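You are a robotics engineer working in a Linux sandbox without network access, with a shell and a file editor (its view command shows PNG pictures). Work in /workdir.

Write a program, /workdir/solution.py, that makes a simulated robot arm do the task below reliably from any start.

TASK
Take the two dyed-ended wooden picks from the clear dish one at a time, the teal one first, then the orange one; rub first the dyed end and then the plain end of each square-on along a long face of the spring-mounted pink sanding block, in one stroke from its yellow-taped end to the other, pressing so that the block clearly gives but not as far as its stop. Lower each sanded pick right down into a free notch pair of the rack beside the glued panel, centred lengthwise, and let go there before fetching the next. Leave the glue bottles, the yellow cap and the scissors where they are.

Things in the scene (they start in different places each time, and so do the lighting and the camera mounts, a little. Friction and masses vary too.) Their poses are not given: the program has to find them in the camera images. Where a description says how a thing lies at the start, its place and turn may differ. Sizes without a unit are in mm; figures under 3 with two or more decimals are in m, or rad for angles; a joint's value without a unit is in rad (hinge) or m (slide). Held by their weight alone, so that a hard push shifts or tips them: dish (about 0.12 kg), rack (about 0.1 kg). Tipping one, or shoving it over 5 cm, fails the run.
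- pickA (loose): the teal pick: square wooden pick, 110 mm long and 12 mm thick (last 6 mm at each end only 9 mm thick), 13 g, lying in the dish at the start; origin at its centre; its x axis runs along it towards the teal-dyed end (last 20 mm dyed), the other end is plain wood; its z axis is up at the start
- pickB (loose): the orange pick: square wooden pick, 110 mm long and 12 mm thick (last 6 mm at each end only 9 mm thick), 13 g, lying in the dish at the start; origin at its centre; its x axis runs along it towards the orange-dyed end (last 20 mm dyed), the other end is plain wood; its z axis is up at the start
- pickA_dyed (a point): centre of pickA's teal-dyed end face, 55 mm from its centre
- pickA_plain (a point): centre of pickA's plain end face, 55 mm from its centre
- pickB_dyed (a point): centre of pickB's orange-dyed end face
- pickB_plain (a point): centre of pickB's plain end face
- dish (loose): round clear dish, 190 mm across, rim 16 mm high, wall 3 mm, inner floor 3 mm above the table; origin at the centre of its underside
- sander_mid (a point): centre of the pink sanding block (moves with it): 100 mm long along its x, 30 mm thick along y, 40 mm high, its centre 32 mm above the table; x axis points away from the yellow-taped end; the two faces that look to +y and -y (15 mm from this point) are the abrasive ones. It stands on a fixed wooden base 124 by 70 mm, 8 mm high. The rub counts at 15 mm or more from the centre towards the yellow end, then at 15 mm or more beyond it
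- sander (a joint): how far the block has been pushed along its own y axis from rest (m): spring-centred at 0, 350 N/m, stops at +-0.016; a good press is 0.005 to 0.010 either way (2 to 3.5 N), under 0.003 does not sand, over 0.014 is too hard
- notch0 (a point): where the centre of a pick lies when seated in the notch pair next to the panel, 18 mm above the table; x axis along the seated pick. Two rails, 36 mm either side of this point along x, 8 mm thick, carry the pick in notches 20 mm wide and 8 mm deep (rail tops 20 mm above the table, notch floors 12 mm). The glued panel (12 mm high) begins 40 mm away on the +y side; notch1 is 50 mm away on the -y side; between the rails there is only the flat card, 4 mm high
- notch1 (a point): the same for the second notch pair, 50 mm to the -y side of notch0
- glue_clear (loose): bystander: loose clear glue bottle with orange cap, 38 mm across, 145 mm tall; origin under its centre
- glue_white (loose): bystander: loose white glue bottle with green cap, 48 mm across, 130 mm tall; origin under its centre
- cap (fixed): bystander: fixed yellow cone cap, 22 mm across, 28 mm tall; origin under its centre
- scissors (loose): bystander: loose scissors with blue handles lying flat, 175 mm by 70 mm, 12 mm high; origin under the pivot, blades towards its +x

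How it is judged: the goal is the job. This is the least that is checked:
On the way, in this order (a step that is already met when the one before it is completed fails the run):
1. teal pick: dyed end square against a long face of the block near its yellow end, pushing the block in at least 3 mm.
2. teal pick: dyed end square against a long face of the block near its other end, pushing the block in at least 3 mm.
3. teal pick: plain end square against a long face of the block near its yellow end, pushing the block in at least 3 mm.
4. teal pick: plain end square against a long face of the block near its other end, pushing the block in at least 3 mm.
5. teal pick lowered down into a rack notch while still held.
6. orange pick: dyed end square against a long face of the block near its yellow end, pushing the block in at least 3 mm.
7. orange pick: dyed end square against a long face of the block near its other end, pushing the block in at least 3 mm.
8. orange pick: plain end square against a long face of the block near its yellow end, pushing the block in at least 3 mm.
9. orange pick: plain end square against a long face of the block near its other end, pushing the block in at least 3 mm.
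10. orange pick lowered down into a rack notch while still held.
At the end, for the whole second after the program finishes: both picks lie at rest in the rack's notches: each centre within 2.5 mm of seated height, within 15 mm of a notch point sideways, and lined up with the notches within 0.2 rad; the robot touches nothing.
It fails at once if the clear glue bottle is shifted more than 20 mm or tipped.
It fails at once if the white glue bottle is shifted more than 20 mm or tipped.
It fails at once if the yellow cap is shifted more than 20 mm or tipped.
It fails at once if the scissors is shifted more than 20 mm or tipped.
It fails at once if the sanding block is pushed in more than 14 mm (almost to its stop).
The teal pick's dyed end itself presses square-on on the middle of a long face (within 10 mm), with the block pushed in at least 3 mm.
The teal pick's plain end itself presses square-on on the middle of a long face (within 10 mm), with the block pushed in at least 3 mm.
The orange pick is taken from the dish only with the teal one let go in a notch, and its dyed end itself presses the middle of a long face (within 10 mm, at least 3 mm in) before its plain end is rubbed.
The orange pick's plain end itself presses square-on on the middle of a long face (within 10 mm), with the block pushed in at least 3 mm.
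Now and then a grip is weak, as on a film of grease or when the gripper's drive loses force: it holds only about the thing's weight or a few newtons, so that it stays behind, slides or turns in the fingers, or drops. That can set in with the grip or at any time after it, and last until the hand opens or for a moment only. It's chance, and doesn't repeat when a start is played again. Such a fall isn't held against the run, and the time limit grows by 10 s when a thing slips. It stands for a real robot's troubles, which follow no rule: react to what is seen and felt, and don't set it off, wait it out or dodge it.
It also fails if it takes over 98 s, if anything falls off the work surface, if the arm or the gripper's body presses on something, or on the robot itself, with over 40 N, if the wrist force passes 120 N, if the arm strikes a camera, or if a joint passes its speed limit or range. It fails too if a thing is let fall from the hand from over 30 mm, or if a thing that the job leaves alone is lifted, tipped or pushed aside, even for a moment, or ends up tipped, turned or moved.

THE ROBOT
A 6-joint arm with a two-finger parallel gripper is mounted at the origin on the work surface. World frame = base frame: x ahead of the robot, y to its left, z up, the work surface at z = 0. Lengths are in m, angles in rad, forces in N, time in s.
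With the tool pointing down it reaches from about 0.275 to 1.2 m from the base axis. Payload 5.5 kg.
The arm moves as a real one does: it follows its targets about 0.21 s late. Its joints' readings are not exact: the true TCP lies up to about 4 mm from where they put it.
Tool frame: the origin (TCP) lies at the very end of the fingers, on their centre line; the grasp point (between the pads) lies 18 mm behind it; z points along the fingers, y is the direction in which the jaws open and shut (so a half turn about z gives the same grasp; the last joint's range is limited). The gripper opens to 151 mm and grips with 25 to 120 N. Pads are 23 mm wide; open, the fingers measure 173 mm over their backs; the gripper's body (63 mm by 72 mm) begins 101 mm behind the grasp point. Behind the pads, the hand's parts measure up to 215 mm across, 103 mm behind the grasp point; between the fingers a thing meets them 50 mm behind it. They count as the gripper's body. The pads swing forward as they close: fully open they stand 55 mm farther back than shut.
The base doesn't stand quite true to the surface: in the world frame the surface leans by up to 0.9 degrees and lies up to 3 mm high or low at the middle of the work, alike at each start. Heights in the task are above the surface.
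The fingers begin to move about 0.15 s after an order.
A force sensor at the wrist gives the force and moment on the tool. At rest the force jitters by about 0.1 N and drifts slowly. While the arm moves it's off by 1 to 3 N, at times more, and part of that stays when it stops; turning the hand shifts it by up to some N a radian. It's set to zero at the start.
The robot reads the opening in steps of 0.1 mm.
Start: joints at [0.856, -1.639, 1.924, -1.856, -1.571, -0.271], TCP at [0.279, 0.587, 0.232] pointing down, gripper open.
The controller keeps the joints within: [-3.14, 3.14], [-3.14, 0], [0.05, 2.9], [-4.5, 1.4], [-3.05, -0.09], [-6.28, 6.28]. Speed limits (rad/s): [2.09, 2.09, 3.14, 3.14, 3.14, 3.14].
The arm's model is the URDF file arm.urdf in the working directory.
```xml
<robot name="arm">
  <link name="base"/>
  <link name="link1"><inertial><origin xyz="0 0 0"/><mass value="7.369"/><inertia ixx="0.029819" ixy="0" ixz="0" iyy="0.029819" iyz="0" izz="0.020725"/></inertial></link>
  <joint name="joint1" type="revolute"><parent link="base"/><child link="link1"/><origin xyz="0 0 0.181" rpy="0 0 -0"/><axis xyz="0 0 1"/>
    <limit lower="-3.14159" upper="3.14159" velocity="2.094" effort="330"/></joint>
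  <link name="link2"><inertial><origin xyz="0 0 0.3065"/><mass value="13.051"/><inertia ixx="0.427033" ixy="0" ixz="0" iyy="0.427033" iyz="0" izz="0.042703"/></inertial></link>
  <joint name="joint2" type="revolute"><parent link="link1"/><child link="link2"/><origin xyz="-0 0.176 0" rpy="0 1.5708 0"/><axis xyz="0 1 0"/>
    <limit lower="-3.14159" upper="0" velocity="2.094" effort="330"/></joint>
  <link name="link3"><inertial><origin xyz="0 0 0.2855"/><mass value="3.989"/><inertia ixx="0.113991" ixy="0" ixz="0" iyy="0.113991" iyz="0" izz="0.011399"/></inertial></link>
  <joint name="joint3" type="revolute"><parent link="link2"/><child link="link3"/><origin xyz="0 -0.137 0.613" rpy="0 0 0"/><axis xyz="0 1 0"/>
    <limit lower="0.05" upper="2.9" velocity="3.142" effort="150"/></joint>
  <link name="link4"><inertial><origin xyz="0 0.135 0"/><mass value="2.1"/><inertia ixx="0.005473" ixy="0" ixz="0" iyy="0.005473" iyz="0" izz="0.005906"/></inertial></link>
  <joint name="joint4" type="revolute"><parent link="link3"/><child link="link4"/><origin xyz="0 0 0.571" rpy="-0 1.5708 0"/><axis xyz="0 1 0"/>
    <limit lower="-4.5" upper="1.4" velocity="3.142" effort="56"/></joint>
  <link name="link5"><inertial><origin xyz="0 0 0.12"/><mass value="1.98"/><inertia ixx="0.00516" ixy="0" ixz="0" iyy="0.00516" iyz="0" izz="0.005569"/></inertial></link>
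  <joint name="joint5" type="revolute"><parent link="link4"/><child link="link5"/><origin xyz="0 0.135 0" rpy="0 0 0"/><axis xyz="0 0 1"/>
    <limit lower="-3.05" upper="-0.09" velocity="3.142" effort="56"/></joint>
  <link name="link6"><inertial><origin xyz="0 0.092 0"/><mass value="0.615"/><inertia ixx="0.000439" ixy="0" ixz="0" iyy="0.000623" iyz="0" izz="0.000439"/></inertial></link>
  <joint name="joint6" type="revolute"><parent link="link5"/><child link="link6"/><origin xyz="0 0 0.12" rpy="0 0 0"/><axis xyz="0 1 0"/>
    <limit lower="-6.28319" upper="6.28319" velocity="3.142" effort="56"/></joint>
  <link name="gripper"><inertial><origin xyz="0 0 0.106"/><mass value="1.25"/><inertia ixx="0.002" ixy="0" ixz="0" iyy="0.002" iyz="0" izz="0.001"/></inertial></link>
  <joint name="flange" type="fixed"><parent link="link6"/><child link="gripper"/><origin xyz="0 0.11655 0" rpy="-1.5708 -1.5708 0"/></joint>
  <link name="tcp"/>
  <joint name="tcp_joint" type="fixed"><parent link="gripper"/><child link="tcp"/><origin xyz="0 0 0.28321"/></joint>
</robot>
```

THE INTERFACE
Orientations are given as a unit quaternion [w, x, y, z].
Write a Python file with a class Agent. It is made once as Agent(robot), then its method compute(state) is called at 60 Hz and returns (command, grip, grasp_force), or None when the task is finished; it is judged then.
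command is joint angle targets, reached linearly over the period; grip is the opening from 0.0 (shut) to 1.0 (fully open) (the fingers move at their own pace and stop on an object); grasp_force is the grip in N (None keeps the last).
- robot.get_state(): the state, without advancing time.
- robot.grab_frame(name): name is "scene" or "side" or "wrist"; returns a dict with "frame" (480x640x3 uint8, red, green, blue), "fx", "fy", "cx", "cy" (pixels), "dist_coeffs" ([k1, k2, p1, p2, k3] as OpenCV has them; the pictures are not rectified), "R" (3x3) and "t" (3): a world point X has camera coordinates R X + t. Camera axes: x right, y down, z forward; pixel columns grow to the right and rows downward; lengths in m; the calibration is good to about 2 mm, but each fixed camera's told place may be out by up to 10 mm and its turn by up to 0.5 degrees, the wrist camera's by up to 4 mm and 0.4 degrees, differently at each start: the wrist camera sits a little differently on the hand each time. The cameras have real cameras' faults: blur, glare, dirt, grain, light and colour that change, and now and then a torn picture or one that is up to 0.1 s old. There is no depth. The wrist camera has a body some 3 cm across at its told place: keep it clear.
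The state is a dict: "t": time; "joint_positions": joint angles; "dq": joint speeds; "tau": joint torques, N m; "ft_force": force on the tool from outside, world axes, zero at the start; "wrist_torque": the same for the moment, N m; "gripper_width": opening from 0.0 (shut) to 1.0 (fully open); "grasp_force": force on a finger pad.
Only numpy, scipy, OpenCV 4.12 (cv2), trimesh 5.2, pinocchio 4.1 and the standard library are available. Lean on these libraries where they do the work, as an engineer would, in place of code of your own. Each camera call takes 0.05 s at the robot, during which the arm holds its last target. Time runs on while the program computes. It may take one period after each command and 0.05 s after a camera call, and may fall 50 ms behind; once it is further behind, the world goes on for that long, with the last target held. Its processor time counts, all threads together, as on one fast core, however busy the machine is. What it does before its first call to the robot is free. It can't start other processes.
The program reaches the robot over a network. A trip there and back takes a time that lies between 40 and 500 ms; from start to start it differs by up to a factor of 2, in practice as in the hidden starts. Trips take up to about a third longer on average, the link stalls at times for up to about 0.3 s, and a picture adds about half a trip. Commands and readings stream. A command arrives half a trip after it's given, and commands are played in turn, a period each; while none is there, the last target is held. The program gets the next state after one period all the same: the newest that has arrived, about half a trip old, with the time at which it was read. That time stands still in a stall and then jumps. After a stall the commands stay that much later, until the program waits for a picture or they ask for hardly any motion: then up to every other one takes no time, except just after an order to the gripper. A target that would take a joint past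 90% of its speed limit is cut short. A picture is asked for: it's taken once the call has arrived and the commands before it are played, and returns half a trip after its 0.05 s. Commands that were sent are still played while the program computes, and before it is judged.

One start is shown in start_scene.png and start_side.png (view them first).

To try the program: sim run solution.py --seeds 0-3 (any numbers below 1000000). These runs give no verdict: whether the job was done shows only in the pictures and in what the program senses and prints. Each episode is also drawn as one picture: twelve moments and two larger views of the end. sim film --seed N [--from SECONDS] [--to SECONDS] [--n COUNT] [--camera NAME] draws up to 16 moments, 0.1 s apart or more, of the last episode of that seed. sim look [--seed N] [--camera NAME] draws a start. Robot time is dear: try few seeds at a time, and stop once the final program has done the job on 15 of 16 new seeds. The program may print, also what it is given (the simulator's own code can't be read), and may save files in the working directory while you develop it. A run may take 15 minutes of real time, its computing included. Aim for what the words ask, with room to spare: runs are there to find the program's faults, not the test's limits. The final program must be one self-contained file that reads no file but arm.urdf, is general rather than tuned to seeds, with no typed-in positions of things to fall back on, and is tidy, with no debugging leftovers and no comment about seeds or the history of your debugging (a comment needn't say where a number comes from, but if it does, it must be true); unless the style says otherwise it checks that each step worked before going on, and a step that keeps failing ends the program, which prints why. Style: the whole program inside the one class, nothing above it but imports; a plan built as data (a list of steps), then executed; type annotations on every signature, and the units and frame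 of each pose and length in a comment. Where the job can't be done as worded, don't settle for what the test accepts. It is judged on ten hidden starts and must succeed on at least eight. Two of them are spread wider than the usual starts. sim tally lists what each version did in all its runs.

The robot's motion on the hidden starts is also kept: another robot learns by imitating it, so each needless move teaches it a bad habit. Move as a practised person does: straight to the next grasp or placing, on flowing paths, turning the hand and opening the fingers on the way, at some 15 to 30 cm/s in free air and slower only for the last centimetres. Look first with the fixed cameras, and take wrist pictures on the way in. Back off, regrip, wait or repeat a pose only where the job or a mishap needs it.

View /workdir/start_scene.png

View /workdir/start_side.png

```bash
cd /workdir; ls -la; sim --help; sim run --help; sim look --help; sim film --help; nproc; python -V
```

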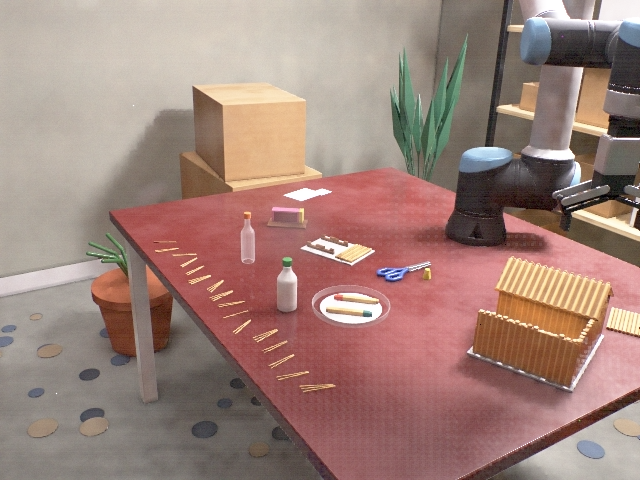

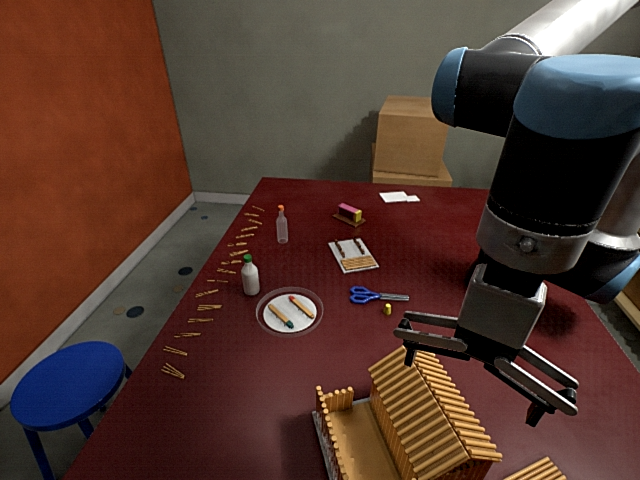

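```text
total 928
drwxr-xr-x  3 agent agent   4096 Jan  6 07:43 .
drwxr-xr-x 23 root  root    4096 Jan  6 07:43 ..
-rw-r--r--  1 agent agent   2863 Jan  1  1970 arm.urdf
drwxr-xr-x  2 agent agent   4096 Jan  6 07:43 pics
-rw-r--r--  1 agent agent 477154 Jan  1  1970 start_scene.png
-rw-r--r--  1 agent agent 451740 Jan  1  1970 start_side.png
usage: sim [-h] {run,look,film,tally} ...

positional arguments:
  {run,look,film,tally}

options:
  -h, --help            show this help message and exit
usage: sim run [-h] [--seeds SEEDS] [--film] program

positional arguments:
  program

options:
  -h, --help     show this help message and exit
  --seeds SEEDS
  --film
usage: sim look [-h] [--seed SEED] [--camera CAMERA]

options:
  -h, --help       show this help message and exit
  --seed SEED
  --camera CAMERA
usage: sim film [-h] [--seed SEED] [--from START] [--to STOP] [--n N]
                [--camera CAMERA]

options:
  -h, --help       show this help message and exit
  --seed SEED
  --from START
  --to STOP
  --n N
  --camera CAMERA
4
Python 3.13.15
```

```bash
cd /workdir; for s in 1 2 3; do for c in scene side wrist; do sim look --seed $s --camera $c; done; done; ls pics; sim tally
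```

```text
picture: /workdir/pics/look_1.png
picture: /workdir/pics/look_2.png
picture: /workdir/pics/look_3.png
picture: /workdir/pics/look_4.png
picture: /workdir/pics/look_5.png
picture: /workdir/pics/look_6.png
picture: /workdir/pics/look_7.png
picture: /workdir/pics/look_8.png
picture: /workdir/pics/look_9.png
look_1.png
look_2.png
look_3.png
look_4.png
look_5.png
look_6.png
look_7.png
look_8.png
look_9.png
no runs yet
```

```bash
cd /workdir; python -c "
import cv2,numpy as np
im=[cv2.imread(f'pics/look_{i}.png') for i in range(1,10)]
print(im[0].shape)
cv2.imwrite('m.png',np.vstack([np.hstack(im[i*3:i*3+3]) for i in range(3)]))"
```

View /workdir/m.png

```text
(480, 640, 3)
```

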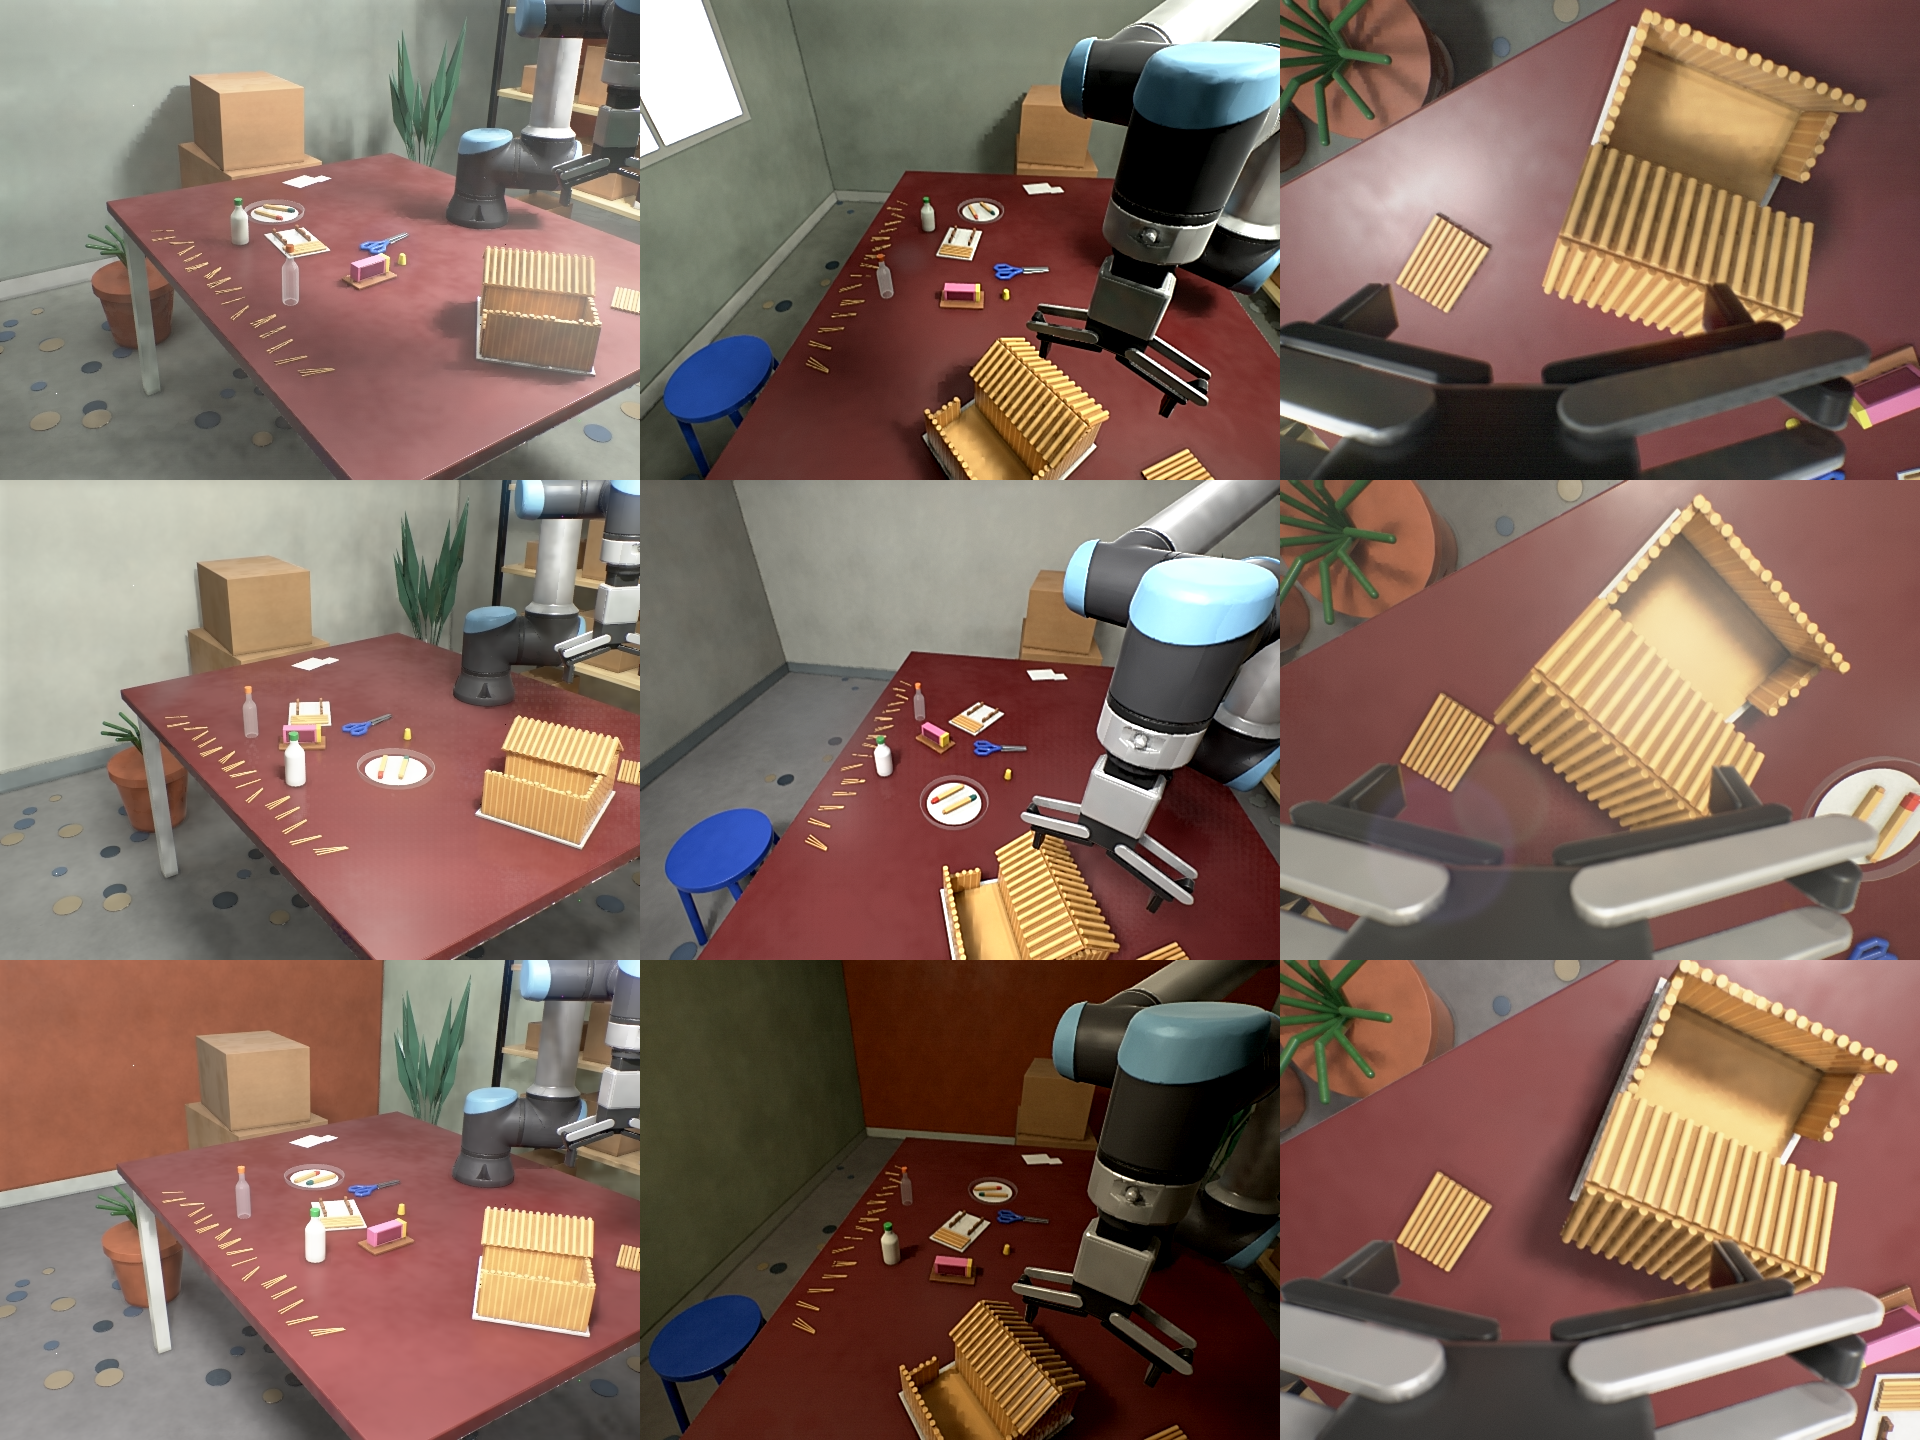

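```bash
cd /workdir; mkdir -p dev data; cat > dev/cap.py <<'E'
import pickle, time, numpy as np, os
class Agent:
    def __init__(s, robot):
        s.r=robot
    def compute(s, st):
        out={'st':st}; ts=[st['t']]
        for n in ['scene','side','wrist']:
            out[n]=s.r.grab_frame(n); ts.append(s.r.get_state()['t'])
        print(np.round(ts,3))
        k=len([f for f in os.listdir('data') if f.startswith('cap')])
        pickle.dump(out,open(f'data/cap{k}_{os.getpid()}.pkl','wb'))
        print(k, os.getpid())
        return None
E
sim run dev/cap.py --seeds 0-3; ls data
```

```text
seed 0: ran (1.95 s)
  peaks (forces smoothed over 0.04 s; joint_speed as a share of its limit): {'wrist_N': 0.04, 'joint_speed': 0.0}
  printed:
    [0.    0.175 0.383 0.592]
    3 1443
seed 1: ran (1.83 s)
  peaks (forces smoothed over 0.04 s; joint_speed as a share of its limit): {'wrist_N': 0.04, 'joint_speed': 0.0}
  printed:
    [0.    0.125 0.317 0.492]
    1 1444
seed 2: ran (1.78 s)
  peaks (forces smoothed over 0.04 s; joint_speed as a share of its limit): {'wrist_N': 0.04, 'joint_speed': 0.0}
  printed:
    [0.    0.125 0.275 0.45 ]
    0 1446
seed 3: ran (1.95 s)
  peaks (forces smoothed over 0.04 s; joint_speed as a share of its limit): {'wrist_N': 0.04, 'joint_speed': 0.0}
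  printed:
    [0.    0.158 0.383 0.6  ]
    2 1445
4 run
cap0_1446.pkl
cap1_1444.pkl
cap2_1445.pkl
cap3_1443.pkl
```

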